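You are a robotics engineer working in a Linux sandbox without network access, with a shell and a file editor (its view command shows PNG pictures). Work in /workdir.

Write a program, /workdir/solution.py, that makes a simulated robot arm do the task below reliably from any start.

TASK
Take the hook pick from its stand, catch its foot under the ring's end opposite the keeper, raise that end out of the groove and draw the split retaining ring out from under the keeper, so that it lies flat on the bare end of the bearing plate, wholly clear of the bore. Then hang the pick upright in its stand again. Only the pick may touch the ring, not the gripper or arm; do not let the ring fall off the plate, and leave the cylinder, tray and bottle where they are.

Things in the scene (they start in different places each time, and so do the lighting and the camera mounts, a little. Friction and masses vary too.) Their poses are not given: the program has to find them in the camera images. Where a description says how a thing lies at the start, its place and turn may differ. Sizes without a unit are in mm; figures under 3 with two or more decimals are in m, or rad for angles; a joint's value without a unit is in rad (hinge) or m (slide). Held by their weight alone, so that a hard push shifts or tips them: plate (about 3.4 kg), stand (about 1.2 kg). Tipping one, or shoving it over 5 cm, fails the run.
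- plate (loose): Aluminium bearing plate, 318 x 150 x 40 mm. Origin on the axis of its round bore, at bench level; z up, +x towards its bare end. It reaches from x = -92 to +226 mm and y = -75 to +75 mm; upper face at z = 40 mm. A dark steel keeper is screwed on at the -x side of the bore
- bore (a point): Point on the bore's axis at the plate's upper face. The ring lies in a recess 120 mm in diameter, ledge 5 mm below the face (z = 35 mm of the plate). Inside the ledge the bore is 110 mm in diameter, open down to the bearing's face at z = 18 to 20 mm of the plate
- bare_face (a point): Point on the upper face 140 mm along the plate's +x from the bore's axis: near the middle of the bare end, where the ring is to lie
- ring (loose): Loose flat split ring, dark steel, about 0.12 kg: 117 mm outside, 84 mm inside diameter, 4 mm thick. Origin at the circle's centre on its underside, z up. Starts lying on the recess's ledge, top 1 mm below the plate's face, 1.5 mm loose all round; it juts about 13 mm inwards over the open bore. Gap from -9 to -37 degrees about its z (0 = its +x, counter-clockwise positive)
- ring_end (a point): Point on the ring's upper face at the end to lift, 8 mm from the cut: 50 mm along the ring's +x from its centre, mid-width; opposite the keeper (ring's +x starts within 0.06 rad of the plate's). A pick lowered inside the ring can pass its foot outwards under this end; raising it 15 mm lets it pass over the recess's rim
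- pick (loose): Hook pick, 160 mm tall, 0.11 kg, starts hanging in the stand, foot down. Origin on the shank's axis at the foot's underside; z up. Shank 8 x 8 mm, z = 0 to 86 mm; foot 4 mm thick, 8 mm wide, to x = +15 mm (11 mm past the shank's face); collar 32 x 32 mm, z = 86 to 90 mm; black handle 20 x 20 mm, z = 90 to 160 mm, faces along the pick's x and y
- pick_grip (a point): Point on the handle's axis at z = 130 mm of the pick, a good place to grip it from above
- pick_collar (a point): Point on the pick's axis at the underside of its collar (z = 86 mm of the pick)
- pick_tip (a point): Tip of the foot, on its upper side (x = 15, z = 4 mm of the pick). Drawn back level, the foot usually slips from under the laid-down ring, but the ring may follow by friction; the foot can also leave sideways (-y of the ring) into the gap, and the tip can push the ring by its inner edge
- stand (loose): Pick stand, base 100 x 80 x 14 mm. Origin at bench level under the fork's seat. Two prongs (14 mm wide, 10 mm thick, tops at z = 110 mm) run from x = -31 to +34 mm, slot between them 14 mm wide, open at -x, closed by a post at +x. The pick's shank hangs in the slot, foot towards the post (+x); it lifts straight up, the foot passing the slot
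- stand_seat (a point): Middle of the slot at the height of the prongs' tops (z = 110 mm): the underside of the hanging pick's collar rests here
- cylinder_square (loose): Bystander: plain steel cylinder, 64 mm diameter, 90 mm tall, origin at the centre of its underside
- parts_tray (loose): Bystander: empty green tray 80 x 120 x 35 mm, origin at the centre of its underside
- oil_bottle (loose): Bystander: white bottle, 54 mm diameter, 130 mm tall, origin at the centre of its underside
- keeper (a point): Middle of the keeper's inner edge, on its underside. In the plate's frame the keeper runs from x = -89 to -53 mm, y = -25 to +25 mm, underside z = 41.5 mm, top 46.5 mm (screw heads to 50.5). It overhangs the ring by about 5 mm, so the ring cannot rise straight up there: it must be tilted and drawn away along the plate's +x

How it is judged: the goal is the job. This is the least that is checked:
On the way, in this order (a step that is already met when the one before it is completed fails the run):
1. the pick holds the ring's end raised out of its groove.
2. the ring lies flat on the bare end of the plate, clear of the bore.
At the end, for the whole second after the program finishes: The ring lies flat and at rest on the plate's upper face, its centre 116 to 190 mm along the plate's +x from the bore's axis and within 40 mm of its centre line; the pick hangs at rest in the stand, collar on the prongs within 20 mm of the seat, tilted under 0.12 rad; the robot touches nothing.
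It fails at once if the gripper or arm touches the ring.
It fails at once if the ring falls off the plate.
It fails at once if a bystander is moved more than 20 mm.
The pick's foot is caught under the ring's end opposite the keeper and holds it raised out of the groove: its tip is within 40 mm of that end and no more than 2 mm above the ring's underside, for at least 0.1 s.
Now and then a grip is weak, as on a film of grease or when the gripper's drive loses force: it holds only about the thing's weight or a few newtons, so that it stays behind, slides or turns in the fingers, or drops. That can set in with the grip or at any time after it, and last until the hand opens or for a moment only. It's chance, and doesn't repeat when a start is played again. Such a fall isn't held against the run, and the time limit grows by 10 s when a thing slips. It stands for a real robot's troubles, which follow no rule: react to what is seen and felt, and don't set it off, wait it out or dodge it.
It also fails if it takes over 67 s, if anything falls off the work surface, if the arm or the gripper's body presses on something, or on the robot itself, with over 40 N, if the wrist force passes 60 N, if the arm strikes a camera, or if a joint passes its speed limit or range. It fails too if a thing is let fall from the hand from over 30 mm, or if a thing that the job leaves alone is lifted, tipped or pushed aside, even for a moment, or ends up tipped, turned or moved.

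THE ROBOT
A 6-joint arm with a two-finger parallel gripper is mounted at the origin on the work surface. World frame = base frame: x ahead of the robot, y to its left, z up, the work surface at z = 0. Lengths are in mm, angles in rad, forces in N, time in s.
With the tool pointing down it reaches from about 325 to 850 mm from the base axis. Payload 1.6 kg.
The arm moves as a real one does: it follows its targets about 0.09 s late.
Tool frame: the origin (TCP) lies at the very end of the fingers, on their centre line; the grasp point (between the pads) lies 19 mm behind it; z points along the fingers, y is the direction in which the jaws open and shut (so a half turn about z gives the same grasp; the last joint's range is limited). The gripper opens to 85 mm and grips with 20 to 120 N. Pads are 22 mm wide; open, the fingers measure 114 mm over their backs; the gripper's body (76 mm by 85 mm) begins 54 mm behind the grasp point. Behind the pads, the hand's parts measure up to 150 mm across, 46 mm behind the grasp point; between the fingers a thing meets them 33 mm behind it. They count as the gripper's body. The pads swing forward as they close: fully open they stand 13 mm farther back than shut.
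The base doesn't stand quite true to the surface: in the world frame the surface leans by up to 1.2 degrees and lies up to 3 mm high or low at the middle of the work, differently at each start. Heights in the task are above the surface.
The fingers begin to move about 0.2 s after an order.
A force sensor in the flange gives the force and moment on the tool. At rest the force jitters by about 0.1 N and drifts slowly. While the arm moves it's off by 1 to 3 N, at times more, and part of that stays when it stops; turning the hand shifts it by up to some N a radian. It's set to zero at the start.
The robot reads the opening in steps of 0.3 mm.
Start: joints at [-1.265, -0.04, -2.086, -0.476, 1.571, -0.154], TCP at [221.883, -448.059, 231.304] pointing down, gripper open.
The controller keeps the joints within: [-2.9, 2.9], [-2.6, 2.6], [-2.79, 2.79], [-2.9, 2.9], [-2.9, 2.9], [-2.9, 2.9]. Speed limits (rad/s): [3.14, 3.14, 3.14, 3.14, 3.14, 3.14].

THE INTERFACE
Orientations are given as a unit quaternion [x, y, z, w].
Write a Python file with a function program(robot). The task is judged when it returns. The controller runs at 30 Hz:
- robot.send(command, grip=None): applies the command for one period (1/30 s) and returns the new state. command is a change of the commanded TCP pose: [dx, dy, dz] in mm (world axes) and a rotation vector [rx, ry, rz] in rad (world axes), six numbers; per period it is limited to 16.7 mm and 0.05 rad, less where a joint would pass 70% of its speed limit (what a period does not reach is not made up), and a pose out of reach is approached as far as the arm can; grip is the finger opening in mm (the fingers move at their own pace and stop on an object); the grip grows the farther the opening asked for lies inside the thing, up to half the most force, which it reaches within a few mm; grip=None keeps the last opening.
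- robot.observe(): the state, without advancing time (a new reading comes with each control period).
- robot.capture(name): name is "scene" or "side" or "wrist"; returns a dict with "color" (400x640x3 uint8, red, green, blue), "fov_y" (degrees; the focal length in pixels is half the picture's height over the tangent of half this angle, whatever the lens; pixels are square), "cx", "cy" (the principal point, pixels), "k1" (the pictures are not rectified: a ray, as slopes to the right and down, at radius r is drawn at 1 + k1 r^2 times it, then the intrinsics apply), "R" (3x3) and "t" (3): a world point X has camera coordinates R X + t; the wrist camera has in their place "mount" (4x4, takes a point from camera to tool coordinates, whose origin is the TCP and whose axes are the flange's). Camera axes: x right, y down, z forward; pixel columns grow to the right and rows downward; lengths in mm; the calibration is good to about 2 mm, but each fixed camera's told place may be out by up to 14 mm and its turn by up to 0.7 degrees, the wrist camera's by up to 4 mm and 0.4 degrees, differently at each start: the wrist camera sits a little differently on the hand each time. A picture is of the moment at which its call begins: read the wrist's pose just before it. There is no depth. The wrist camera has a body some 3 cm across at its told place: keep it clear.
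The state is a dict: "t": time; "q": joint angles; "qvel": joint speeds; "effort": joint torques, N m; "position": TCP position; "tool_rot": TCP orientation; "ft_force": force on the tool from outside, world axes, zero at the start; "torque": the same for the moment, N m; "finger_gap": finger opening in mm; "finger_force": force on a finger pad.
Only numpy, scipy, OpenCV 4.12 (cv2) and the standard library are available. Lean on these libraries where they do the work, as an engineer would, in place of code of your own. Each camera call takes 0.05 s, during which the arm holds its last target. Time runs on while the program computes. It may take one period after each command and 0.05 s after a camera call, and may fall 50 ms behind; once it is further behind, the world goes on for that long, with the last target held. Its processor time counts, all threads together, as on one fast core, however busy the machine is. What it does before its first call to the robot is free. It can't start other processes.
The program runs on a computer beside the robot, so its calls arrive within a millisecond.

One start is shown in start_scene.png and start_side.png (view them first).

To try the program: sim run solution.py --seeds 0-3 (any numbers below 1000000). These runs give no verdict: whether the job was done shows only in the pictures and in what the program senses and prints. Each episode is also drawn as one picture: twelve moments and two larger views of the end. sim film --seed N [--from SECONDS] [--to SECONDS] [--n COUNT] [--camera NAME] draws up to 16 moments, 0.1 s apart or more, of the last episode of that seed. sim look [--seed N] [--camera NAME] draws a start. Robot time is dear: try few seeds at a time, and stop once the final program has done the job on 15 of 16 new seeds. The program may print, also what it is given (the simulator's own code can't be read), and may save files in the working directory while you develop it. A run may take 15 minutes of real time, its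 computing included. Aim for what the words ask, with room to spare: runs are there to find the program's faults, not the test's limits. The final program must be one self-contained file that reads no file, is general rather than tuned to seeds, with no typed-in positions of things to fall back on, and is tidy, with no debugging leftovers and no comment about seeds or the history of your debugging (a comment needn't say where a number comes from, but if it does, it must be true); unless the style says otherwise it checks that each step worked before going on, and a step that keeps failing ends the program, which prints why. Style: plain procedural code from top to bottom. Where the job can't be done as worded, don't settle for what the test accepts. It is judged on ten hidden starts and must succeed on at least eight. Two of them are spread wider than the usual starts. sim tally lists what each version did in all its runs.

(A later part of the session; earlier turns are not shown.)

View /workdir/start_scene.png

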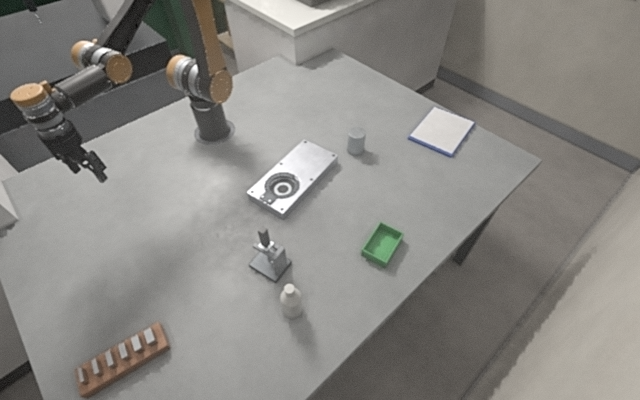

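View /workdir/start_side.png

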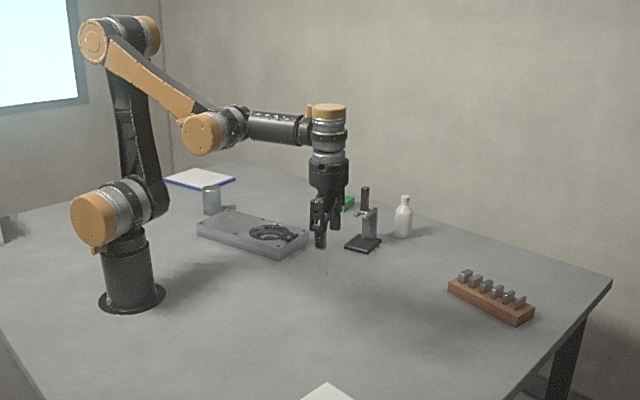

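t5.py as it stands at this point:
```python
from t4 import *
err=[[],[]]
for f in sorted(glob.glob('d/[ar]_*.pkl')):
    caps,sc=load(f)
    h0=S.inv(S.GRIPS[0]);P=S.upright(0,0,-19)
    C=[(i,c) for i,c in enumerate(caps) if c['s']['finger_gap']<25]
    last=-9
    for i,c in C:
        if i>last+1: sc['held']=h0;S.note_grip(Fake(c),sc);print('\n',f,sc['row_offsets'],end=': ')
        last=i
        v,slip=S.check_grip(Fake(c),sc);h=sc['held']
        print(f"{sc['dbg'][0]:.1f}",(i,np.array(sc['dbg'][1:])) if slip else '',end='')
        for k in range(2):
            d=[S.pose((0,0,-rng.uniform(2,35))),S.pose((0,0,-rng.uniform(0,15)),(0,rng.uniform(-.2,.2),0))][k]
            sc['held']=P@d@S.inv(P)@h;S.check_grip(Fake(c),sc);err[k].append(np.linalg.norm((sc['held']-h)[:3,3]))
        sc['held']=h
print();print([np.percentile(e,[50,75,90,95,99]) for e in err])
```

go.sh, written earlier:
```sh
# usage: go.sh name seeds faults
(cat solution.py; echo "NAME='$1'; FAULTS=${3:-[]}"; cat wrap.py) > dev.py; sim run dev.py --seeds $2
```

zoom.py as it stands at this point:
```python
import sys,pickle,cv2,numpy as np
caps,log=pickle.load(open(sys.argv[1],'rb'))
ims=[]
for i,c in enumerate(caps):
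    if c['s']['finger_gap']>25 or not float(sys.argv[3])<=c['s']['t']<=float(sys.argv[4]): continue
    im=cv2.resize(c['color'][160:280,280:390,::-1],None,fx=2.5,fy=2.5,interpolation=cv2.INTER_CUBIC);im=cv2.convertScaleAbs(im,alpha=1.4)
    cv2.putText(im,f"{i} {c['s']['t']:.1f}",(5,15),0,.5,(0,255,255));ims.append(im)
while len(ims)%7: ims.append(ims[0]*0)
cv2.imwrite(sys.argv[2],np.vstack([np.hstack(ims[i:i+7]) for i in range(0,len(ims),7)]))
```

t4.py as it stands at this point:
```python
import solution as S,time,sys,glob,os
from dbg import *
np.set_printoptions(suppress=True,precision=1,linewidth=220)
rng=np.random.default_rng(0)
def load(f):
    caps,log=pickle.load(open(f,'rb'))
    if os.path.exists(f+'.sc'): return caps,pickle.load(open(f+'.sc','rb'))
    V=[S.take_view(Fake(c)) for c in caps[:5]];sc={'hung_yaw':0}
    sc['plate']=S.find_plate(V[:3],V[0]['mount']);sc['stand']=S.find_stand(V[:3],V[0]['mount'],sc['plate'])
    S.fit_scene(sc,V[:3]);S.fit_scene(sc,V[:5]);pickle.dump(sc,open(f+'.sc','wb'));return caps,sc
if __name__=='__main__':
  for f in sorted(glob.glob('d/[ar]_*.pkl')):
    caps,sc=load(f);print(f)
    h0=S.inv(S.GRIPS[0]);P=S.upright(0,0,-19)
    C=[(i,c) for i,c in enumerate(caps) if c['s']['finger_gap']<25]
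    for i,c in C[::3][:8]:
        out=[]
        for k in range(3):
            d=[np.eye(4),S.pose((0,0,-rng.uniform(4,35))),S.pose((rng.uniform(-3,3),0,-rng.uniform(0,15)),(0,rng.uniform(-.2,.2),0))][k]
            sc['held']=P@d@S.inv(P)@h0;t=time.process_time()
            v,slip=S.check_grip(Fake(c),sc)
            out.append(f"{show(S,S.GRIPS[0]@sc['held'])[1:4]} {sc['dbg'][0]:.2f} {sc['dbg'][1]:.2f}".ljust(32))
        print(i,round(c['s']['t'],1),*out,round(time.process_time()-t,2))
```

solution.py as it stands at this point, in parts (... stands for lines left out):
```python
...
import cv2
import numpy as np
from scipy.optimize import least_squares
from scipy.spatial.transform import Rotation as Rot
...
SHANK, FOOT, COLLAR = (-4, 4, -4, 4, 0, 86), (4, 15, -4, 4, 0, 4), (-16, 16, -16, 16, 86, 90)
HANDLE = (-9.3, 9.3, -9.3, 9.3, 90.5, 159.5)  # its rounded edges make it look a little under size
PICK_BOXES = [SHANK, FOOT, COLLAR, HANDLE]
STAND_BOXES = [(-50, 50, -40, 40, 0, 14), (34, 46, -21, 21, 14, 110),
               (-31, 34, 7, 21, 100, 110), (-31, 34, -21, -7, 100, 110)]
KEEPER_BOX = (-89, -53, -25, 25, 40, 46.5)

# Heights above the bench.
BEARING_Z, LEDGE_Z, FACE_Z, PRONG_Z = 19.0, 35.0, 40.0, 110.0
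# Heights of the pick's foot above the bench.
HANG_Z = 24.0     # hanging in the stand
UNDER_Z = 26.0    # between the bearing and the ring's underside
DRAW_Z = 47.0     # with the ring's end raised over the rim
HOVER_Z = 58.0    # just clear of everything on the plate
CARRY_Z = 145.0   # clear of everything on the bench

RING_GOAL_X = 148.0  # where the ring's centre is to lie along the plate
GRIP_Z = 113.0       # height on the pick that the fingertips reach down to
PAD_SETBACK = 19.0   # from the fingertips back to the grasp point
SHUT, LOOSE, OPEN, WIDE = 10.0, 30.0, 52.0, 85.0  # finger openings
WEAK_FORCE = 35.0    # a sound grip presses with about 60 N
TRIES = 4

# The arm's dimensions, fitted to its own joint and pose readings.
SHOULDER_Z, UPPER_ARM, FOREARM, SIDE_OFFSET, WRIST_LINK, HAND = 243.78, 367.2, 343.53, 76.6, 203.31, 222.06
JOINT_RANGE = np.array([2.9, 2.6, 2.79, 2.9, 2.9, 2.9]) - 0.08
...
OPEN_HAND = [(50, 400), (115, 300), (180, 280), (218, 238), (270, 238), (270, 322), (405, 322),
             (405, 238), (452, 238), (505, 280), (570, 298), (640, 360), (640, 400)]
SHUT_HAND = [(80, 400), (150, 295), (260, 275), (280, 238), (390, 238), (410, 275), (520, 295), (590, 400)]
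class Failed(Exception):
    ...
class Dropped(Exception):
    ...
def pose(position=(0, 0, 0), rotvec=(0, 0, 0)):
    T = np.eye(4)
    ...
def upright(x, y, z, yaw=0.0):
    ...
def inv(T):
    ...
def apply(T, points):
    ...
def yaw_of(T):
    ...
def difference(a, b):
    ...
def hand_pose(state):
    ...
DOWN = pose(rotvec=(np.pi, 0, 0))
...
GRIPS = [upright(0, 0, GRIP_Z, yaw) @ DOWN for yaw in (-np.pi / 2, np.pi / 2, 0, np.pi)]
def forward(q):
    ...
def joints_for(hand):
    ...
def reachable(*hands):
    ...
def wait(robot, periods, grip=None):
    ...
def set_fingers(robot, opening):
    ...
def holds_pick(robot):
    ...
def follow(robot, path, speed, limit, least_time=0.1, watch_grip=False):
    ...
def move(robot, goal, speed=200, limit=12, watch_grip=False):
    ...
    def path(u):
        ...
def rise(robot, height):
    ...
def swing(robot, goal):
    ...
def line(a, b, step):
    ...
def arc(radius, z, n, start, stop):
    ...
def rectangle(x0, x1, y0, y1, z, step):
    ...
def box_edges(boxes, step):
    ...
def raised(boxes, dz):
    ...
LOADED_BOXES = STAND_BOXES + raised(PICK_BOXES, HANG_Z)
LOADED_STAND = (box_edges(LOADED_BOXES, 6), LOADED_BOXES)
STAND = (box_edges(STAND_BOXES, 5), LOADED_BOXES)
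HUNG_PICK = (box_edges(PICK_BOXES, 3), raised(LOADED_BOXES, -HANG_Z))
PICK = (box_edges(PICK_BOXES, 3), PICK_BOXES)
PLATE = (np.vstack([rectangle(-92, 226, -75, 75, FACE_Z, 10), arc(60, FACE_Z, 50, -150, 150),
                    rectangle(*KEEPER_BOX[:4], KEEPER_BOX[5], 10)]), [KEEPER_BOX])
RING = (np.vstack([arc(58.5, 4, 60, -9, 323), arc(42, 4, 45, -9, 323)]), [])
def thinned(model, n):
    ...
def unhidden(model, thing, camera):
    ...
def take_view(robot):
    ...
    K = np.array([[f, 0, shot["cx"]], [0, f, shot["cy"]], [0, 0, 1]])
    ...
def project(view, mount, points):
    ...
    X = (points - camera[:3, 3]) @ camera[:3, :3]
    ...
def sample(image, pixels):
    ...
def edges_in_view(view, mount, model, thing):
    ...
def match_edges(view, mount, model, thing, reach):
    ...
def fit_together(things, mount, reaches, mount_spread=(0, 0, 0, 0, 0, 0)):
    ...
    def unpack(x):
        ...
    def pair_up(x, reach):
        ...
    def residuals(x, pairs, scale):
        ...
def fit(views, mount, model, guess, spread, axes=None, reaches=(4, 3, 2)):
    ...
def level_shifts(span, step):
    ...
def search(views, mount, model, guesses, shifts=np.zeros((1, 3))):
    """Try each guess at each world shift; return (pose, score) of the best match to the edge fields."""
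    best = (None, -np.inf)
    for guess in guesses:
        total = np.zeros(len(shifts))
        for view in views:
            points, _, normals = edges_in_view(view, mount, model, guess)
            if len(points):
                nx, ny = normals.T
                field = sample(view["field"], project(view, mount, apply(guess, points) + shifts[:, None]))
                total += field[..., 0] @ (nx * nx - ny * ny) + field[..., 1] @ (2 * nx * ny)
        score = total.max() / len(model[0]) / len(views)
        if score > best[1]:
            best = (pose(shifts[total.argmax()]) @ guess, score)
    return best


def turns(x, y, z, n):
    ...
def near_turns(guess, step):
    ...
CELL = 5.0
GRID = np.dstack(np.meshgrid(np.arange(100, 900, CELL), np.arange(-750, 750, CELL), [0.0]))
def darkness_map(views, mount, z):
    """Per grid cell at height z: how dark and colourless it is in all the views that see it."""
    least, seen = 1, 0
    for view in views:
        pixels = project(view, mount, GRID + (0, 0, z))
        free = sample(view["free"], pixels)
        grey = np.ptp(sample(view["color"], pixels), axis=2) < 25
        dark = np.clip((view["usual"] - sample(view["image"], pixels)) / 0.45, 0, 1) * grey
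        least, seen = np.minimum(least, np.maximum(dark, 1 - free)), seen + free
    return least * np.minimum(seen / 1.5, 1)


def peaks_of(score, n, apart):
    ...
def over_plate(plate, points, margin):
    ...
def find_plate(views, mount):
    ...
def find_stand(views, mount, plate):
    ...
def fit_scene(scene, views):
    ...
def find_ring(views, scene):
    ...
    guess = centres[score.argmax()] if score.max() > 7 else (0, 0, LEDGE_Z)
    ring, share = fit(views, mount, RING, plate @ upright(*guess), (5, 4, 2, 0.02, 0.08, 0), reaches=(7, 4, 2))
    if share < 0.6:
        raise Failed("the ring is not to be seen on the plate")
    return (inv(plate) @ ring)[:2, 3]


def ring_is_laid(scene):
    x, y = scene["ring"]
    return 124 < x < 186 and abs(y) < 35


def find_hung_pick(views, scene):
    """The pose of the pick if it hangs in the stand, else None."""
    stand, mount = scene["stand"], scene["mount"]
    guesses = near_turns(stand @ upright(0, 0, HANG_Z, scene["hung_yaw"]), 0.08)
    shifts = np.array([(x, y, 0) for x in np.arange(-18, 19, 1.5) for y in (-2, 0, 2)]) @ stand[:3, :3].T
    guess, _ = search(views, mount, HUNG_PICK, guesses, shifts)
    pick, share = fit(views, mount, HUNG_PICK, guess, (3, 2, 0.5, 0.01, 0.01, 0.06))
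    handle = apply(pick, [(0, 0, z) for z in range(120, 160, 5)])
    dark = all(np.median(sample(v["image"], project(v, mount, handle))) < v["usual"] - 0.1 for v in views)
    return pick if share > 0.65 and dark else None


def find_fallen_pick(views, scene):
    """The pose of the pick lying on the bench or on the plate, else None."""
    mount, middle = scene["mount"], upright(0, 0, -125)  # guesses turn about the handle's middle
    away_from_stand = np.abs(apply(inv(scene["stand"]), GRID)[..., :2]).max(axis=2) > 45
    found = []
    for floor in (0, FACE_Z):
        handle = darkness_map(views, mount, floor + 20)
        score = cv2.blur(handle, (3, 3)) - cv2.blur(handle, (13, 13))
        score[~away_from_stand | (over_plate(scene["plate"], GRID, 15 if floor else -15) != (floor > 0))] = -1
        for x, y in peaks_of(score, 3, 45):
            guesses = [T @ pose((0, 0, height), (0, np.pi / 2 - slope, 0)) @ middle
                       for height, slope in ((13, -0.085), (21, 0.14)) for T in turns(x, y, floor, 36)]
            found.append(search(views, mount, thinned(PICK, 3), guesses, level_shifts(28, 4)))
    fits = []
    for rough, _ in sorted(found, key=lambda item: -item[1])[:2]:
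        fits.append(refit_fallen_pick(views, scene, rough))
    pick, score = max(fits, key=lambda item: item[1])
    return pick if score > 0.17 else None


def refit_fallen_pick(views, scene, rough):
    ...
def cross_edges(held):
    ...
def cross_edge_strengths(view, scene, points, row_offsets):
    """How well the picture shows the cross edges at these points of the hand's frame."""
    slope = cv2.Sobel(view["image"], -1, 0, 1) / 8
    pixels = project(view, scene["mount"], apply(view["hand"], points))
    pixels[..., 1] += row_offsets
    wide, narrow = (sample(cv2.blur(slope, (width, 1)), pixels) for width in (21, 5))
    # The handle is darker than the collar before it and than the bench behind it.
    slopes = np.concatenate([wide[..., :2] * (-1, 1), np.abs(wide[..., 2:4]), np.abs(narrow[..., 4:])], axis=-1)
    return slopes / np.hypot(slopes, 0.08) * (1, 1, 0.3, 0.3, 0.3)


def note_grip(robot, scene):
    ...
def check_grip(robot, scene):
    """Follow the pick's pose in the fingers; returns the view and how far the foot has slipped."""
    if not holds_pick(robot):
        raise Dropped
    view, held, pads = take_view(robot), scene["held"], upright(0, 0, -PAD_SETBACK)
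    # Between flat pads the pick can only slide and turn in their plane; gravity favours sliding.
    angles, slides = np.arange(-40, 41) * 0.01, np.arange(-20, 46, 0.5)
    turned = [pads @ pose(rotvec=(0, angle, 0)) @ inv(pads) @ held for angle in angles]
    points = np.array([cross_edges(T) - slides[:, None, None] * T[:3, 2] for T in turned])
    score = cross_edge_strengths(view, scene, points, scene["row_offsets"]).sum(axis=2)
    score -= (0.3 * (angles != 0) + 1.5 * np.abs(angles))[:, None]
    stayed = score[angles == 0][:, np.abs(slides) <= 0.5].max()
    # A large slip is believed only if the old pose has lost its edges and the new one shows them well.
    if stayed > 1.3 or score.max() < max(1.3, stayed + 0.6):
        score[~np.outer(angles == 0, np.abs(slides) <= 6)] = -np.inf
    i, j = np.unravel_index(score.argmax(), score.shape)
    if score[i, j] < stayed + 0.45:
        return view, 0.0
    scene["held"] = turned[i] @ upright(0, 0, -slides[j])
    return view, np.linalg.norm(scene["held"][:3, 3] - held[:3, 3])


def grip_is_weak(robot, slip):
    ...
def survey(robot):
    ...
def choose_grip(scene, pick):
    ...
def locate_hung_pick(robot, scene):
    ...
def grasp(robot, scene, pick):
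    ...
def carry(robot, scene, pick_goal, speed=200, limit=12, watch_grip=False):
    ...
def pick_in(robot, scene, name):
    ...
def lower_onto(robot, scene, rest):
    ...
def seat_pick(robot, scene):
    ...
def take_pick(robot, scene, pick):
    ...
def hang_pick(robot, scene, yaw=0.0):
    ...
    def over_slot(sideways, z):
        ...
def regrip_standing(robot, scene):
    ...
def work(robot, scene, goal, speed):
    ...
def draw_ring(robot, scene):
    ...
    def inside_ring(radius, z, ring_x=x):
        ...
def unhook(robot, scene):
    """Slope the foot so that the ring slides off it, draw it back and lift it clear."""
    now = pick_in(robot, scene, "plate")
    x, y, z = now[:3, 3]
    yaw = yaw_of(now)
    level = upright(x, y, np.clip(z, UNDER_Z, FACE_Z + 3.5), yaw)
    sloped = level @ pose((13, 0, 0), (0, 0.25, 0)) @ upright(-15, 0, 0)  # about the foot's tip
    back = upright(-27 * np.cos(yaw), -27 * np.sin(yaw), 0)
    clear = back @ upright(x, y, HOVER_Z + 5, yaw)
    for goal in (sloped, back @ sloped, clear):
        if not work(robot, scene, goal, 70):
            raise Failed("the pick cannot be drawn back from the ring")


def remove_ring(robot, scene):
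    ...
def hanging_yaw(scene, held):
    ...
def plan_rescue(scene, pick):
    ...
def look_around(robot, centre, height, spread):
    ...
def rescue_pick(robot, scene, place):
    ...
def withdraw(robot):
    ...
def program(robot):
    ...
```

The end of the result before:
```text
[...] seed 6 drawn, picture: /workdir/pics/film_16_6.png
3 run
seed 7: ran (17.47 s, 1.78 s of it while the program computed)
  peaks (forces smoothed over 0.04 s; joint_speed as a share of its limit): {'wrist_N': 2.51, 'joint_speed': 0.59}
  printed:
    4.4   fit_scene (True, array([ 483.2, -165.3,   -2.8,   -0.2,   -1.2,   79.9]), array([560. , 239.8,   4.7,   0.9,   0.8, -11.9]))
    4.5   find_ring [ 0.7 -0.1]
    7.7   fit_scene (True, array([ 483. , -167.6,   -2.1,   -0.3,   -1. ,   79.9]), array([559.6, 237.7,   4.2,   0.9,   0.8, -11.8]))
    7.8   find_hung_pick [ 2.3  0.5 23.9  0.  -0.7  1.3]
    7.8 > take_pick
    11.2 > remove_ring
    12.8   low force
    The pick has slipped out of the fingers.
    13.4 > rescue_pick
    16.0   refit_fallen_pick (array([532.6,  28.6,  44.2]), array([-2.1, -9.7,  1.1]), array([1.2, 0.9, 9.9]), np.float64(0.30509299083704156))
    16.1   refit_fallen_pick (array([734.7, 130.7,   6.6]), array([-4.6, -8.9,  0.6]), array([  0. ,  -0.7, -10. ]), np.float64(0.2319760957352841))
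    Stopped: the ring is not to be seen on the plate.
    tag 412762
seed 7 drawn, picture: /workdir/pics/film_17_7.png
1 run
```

```bash
cd /workdir; sed -i 's/\[160:280,280:390/[170:370,285:395/' zoom.py; python3 zoom.py d/b_402082.pkl m.png 14 32; python3 -c "
import pickle,cv2,numpy as np
caps,_=pickle.load(open('d/c_412762.pkl','rb'));cv2.imwrite('m2.png',cv2.resize(np.hstack([c['color'][:,:,::-1] for c in caps[-2:]]),None,fx=1.5,fy=1.5))"
```

View /workdir/m.png

View /workdir/m2.png

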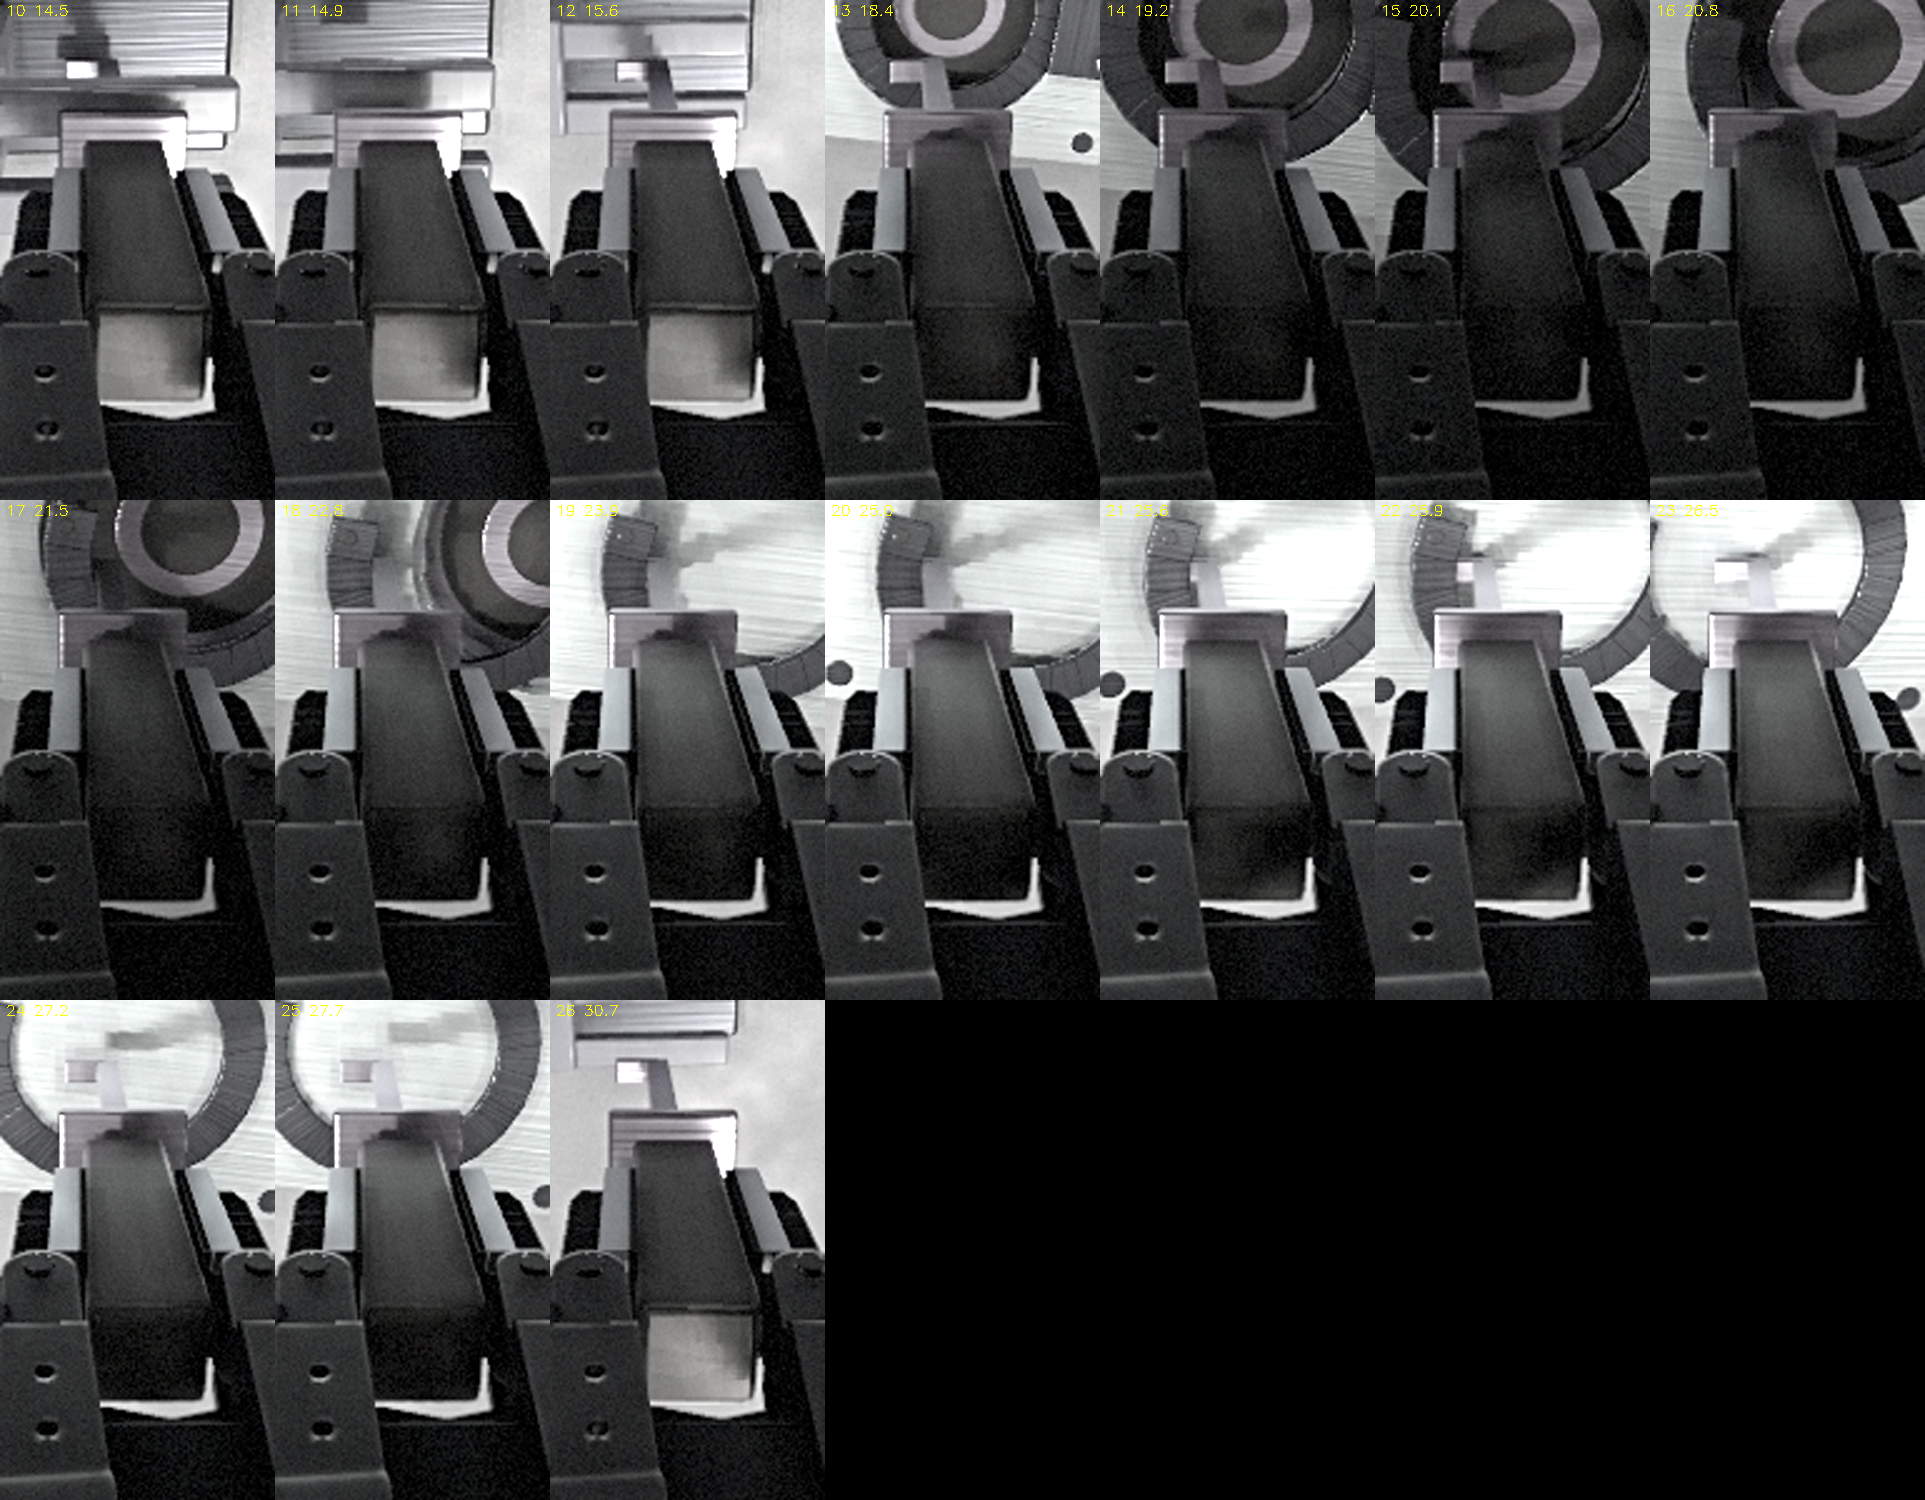

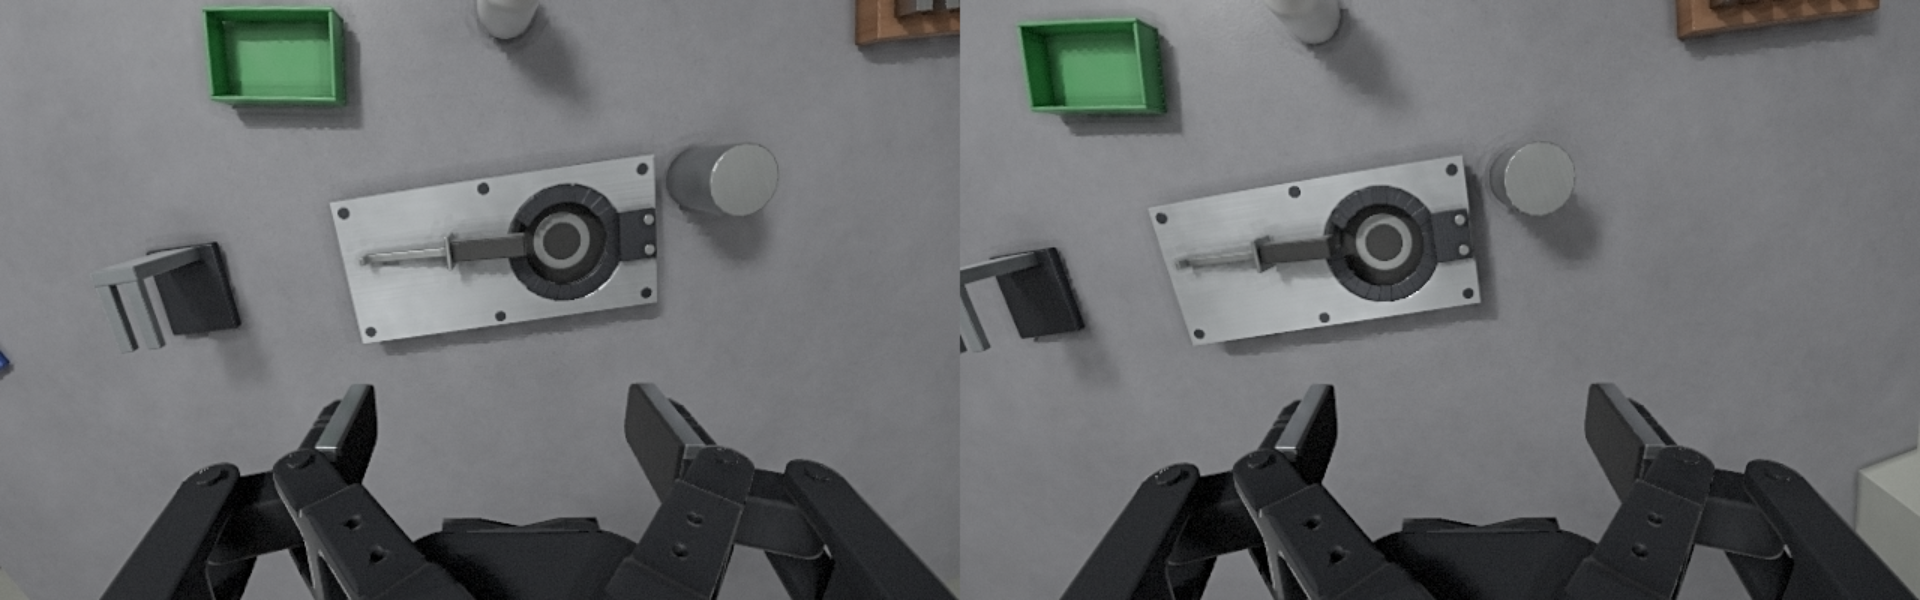

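```bash
cd /workdir; cat > t6.py <<'E'
from t4 import *
caps,sc=load('d/b_402082.pkl');sc['held']=S.inv(S.GRIPS[0])
for i in (10,11,13,21):
    v=S.take_view(Fake(caps[i]));p=S.project(v,sc['mount'],S.apply(v['hand'],S.cross_edges(sc['held'])))
    o=np.arange(-7,7.1,1);st=S.cross_edge_strengths(v,sc,np.tile(S.cross_edges(sc['held']),(len(o),1,1)),o[:,None])
    u,r=p[1].round().astype(int)
    print(i,p[1],'\n',st[:,1],'\n',v['color'][r-7:r+8,u-8:u+9].mean(axis=(1,2)).round(),'\n A',st[:,0])
E
python3 t6.py
```

```text
10 [338.5 333.8] 
 [-0.  -0.1 -0.   0.6  0.9  0.8 -0.3 -0.9 -1.  -1.  -1.  -0.9  0.   0.8  0.2] 
 [ 96.  96.  95.  91. 109. 148. 156. 140. 115.  74.  35.  11.   8.  18.  24.] 
 A [ 0.4  0.6  0.4 -0.5 -0.   0.9  1.   1.   0.6 -0.4 -0.3 -0.1 -0.  -0.  -0.2]
11 [338.5 333.8] 
 [-0.  -0.1 -0.   0.6  0.9  0.8 -0.4 -0.9 -1.  -1.  -1.  -0.9 -0.2  0.8  0.3] 
 [ 95.  95.  94.  90. 108. 145. 151. 135. 113.  74.  35.  11.   8.  17.  23.] 
 A [ 0.4  0.6  0.4 -0.5  0.   0.9  1.   1.   0.3 -0.6 -0.5 -0.2 -0.2 -0.3 -0.3]
13 [338.5 333.8] 
 [-0.4 -0.5  0.3  1.   1.   1.   0.9 -0.8 -1.  -1.  -1.  -0.9  0.7  0.9 -0.2] 
 [ 15.  13.  12.  11.  41.  93. 129. 132. 106.  65.  29.   7.   7.  22.  29.] 
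 A [ 0.6  0.8  0.9  0.8  0.6 -0.1 -0.5 -0.6 -0.5 -0.3  0.   0.2  0.1 -0.   0. ]
21 [338.5 333.8] 
 [ 0.1 -0.1  0.7  1.   1.   1.   0.8 -0.9 -1.  -1.  -1.  -0.9  0.7  0.9  0.1] 
 [ 28.  26.  25.  29.  72. 134. 164. 160. 130.  82.  37.  10.  10.  28.  38.] 
 A [ 0.1 -0.2 -0.2  0.1  0.4  0.7  0.7  0.2 -0.6 -0.6 -0.5 -0.5 -0.6 -0.6 -0.5]
```

```bash
cd /workdir; python3 - <<'E'
s=open('solution.py').read()
s=s.replace("GRIP_Z = 113.0 ","GRIP_Z = 117.0 ").replace("HOVER_Z = 58.0","HOVER_Z = 55.0").replace("HOVER_Z + 5","HOVER_Z + 8")
s=s.replace('''    slope = cv2.Sobel(view["image"], -1, 0, 1) / 8
''','''    slope = cv2.Sobel(np.log(np.exp(view["image"]) + 50), -1, 0, 1) / 8  # plays down edges within the black hand
''').replace("np.hypot(slopes, 0.08)","np.hypot(slopes, 0.05)")
s=s.replace('''    score = cross_edge_strengths(view, scene, points, scene["row_offsets"]).sum(axis=2)
    score -= (0.3 * (angles != 0) + 1.5 * np.abs(angles))[:, None]
    stayed = score[angles == 0][:, np.abs(slides) <= 0.5].max()
''','''    strengths = cross_edge_strengths(view, scene, points, scene["row_offsets"])
    score = strengths.sum(axis=2) - (0.3 * (angles != 0) + 1.5 * np.abs(angles))[:, None]
    unmoved = np.outer(angles == 0, np.abs(slides) <= 0.5)
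    stayed, top_stayed = score[unmoved].max(), strengths[unmoved, 1].max() > 0.8
''').replace("if stayed > 1.3 or score.max()","if top_stayed or stayed > 1.3 or score.max()")
a=s.index('    score = 0\n    for view in views:\n        pixels = [project');b=s.index('def ring_is_laid')
s=s[:a]+'''    score, count = 0, 0
    for view in views:
        pixels = [project(view, mount, apply(plate, circle)) for circle in circles]
        outside, outer, inner = (sample(view["image"], p) for p in pixels)
        contrast = np.clip((outside - np.maximum(outer, inner)) / 0.3, -1, 1)
        weight = on_face * sample(view["free"], pixels[0]) / len(views)
        score, count = score + (contrast * weight).sum(axis=1), count + weight.sum(axis=1)
    score[score < 0.5 * count] = 0
    for guess in [centres[score.argmax()]] * int(score.max() > 7) + [(0, 0, LEDGE_Z)]:
        ring, share = fit(views, mount, RING, plate @ upright(*guess), (5, 4, 2, 0.02, 0.08, 0), reaches=(7, 4, 2))
        if share > 0.6:
            return (inv(plate) @ ring)[:2, 3]
    raise Failed("the ring is not to be seen on the plate")


'''+s[b:]
s=s.replace('''def find_hung_pick(''','''def shows_handle(views, mount, pick):
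    """Whether all views are dark and colourless where this pose puts the handle."""
    handle = apply(pick, [(x, y, z) for x in (-4, 4) for y in (-4, 4) for z in range(105, 160, 10)])
    for view in views:
        pixels = project(view, mount, handle)
        if (np.median(sample(view["image"], pixels)) > view["usual"] - 0.1
                or np.median(np.ptp(sample(view["color"], pixels), axis=1)) > 20):
            return False
    return True


def find_hung_pick(''')
s=s.replace('''    handle = apply(pick, [(0, 0, z) for z in range(120, 160, 5)])
    dark = all(np.median(sample(v["image"], project(v, mount, handle))) < v["usual"] - 0.1 for v in views)
    return pick if share > 0.65 and dark else None''','''    return pick if share > 0.65 and shows_handle(views, mount, pick) else None''')
s=s.replace('''    fits = []
    for rough, _ in sorted(found, key=lambda item: -item[1])[:2]:
        fits.append(refit_fallen_pick(views, scene, rough))
    pick, score = max(fits, key=lambda item: item[1])
''','''    found = [rough for rough, _ in sorted(found, key=lambda item: -item[1]) if shows_handle(views, mount, rough)]
    fits = [refit_fallen_pick(views, scene, rough) for rough in found[:2]]
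    pick, score = max(fits, key=lambda item: item[1], default=(None, 0))
''')
open('solution.py','w').write(s)
E
sed -i "s/d\/\[ar\]_/d\/[abr]_/" t5.py; sed "s/^    if score\[i, j\] < stayed/    scene['dbg'] = stayed, score[i, j], angles[i], slides[j]\n&/; s/GRIP_Z = 117/GRIP_Z = 113/" solution.py > s_dbg.py; sed -i 's/import solution as S/import s_dbg as S/' t4.py;  OMP_NUM_THREADS=1 python3 t5.py; bash go.sh c 7 "[('remove_ring',0.7,0.7,26)]"
```

```text

 d/a_390311.pkl [-0.2 -0.8  0.   0.   0. ]: 2.0 2.2 2.5 2.4 2.6 2.6 2.6 2.6 2.4 2.4 2.3 2.4 2.5 2.5 2.6 2.2 2.4 2.2 2.3 2.4 
 d/a_393473.pkl [ 0.  -0.2  0.   0.  -0. ]: 2.4 2.4 2.4 2.5 2.4 
 d/a_393473.pkl [ 0.  0. -0.  0.  0.]: 2.1 2.4 2.3 2.4 2.4 2.4 2.5 2.3 2.2 2.2 2.2 2.2 2.3 0.4 (25, array([1.9, 0.1, 8.5]))2.7 2.7 2.3 2.1 2.3 2.3 2.2 2.3 
 d/a_402082.pkl [-0.5 -3.  -0.   0.  -0. ]: 2.5 2.5 2.5 2.5 2.5 
 d/a_402082.pkl [-0.5 -3.  -0.   0.  -0. ]: 2.6 2.6 2.6 2.6 2.6 
 d/a_402082.pkl [-0.5 -2.  -0.   0.  -0. ]: 2.5 2.5 2.5 2.5 2.5 
 d/a_402082.pkl [ 0. -2. -0.  0. -0.]: 2.6 2.6 2.6 2.6 2.6 
 d/a_402082.pkl [-0.5 -3.  -0.   0.  -0. ]: 2.5 2.5 2.5 2.5 2.5 
 d/a_402082.pkl [-1.5 -3.8  0.   0.  -0. ]: 2.2 2.3 2.3 2.3 2.3 
 d/a_402082.pkl [-0.5 -3.  -0.   0.  -0. ]: 2.5 2.5 2.5 2.5 2.5 
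 d/a_418284.pkl [-1. -4.  0.  0. -0.]: 2.3 2.3 2.2 2.3 2.5 
 d/a_418284.pkl [-0.2  0.   0.   0.  -0. ]: 2.1 2.2 1.8 1.6 1.4 1.5 1.6 1.4 1.5 1.6 1.7 2.0 2.4 2.4 2.2 2.3 2.4 2.4 2.4 2.5 
 d/b_393473.pkl [ 0.  -0.5  0.   0.  -0. ]: 2.2 2.1 2.3 2.1 2.1 2.1 2.2 2.0 1.9 1.8 1.8 1.9 2.1 1.5 2.2 2.2 2.4 2.3 
 d/b_402082.pkl [-0.2 -2.8  0.   0.   0. ]: 2.5 0.1 (6, array([2.5, 0. , 5. ]))2.5 2.5 
 d/b_402082.pkl [-0.2 -2.8  0.   0.  -0. ]: 2.5 2.5 2.7 1.1 1.1 1.0 0.8 0.9 0.9 0.9 0.9 2.3 2.5 2.4 0.7 (24, array([1.2, 0. , 6. ]))1.1 -0.1 (26, array([ 2.6,  0. , -6. ]))2.6 2.5 2.7 2.6 2.6 2.4 2.5 
 d/b_412164.pkl [ 0.  1.  0.  0. -0.]: 2.2 2.3 2.4 2.4 2.4 2.3 2.3 2.4 2.6 2.5 2.4 2.6 2.6 2.7 2.5 2.3 2.3 2.2 
 d/r_388458.pkl [ 1.2  2.2  0.  -0.   0. ]: 1.9 -0.2 (7, array([2., 0., 3.]))2.5 2.4 2.2 2.1 2.2 2.5 2.4 2.4 2.4 2.4 2.6 2.0 2.0 
 d/r_396834.pkl [ 0.5  4.   0.   0.  -0. ]: 2.3 2.5 2.4 2.2 2.5 2.3 2.2 2.1 2.1 2.2 2.5 2.5 2.5 2.5 2.4 2.0 
[array([ 0.4,  0.7,  4. ,  8.1, 11. ]), array([ 5.2, 21.4, 31.6, 34.8, 36.8])]
seed 7: ran (55.82 s, 1.52 s of it while the program computed)
  peaks (forces smoothed over 0.04 s; joint_speed as a share of its limit): {'wrist_N': 5.31, 'joint_speed': 0.59}
  printed:
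    4.5   fit_scene (True, array([ 483.2, -165.3,   -2.8,   -0.2,   -1.2,   79.9]), array([560. , 239.8,   4.7,   0.9,   0.8, -11.9]))
    4.5   find_ring [ 0.7 -0.1]
    7.6   fit_scene (True, array([ 482.9, -167.5,   -2.2,   -0.3,   -1. ,   79.9]), array([559.5, 237.6,   4.2,   0.9,   0.8, -11.6]))
    7.6   find_hung_pick [ 2.6  0.8 23.9  0.1 -0.7  1.6]
    7.6 > take_pick
    11.1 > remove_ring
    12.7   low force
    The pick has slipped out of the fingers.
    13.3 > rescue_pick
    15.6   refit_fallen_pick (array([534.6,  23.1,  48.7]), array([-3.5, -9.3,  0.9]), array([-1. , -0.6, -9.9]), np.float64(0.27175488010085125))
    15.6   refit_fallen_pick (array([746.3, 150.5, -18.2]), array([-4.7, -8.2,  3.2]), array([-2.2, -2.4, -9.4]), np.float64(0.191291871081552))
    15.7   find_ring [ 0.5 -0.3]
    19.0   refit_fallen_pick (array([534.1,  22.9,  46.6]), array([-3.4, -9.3,  1.1]), array([-0.7, -0.9, -9.9]), np.float64(0.29772210789589104))
    22.8 > hang_pick
    29.7   follow ('stopped', array([561.4, 240.4, 146.8]))
    32.9   find_hung_pick [ 1.3 -0.5 23.8 -0.1 -0.7  1.6]
    32.9 > take_pick
    36.3 > remove_ring
    38.5   find_ring [ 0.8 -0.7]
    42.8   find_ring [36.5  0.8]
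    43.9   find_ring [90.6  1.7]
    44.9   find_ring [148.8   1.3]
    44.9 > unhook
    46.8   find_ring [154.1   1.2]
    47.5 > hang_pick
    52.8   follow ('stopped', array([561.3, 235.8, 144.2]))
    54.5   find_hung_pick [ 1.7  0.1 24.  -0.3 -0.6 -0.1]
    Done: the ring lies on the bare end and the pick hangs in its stand.
    tag 412762
seed 7 drawn, picture: /workdir/pics/film_18_7.png
1 run
```

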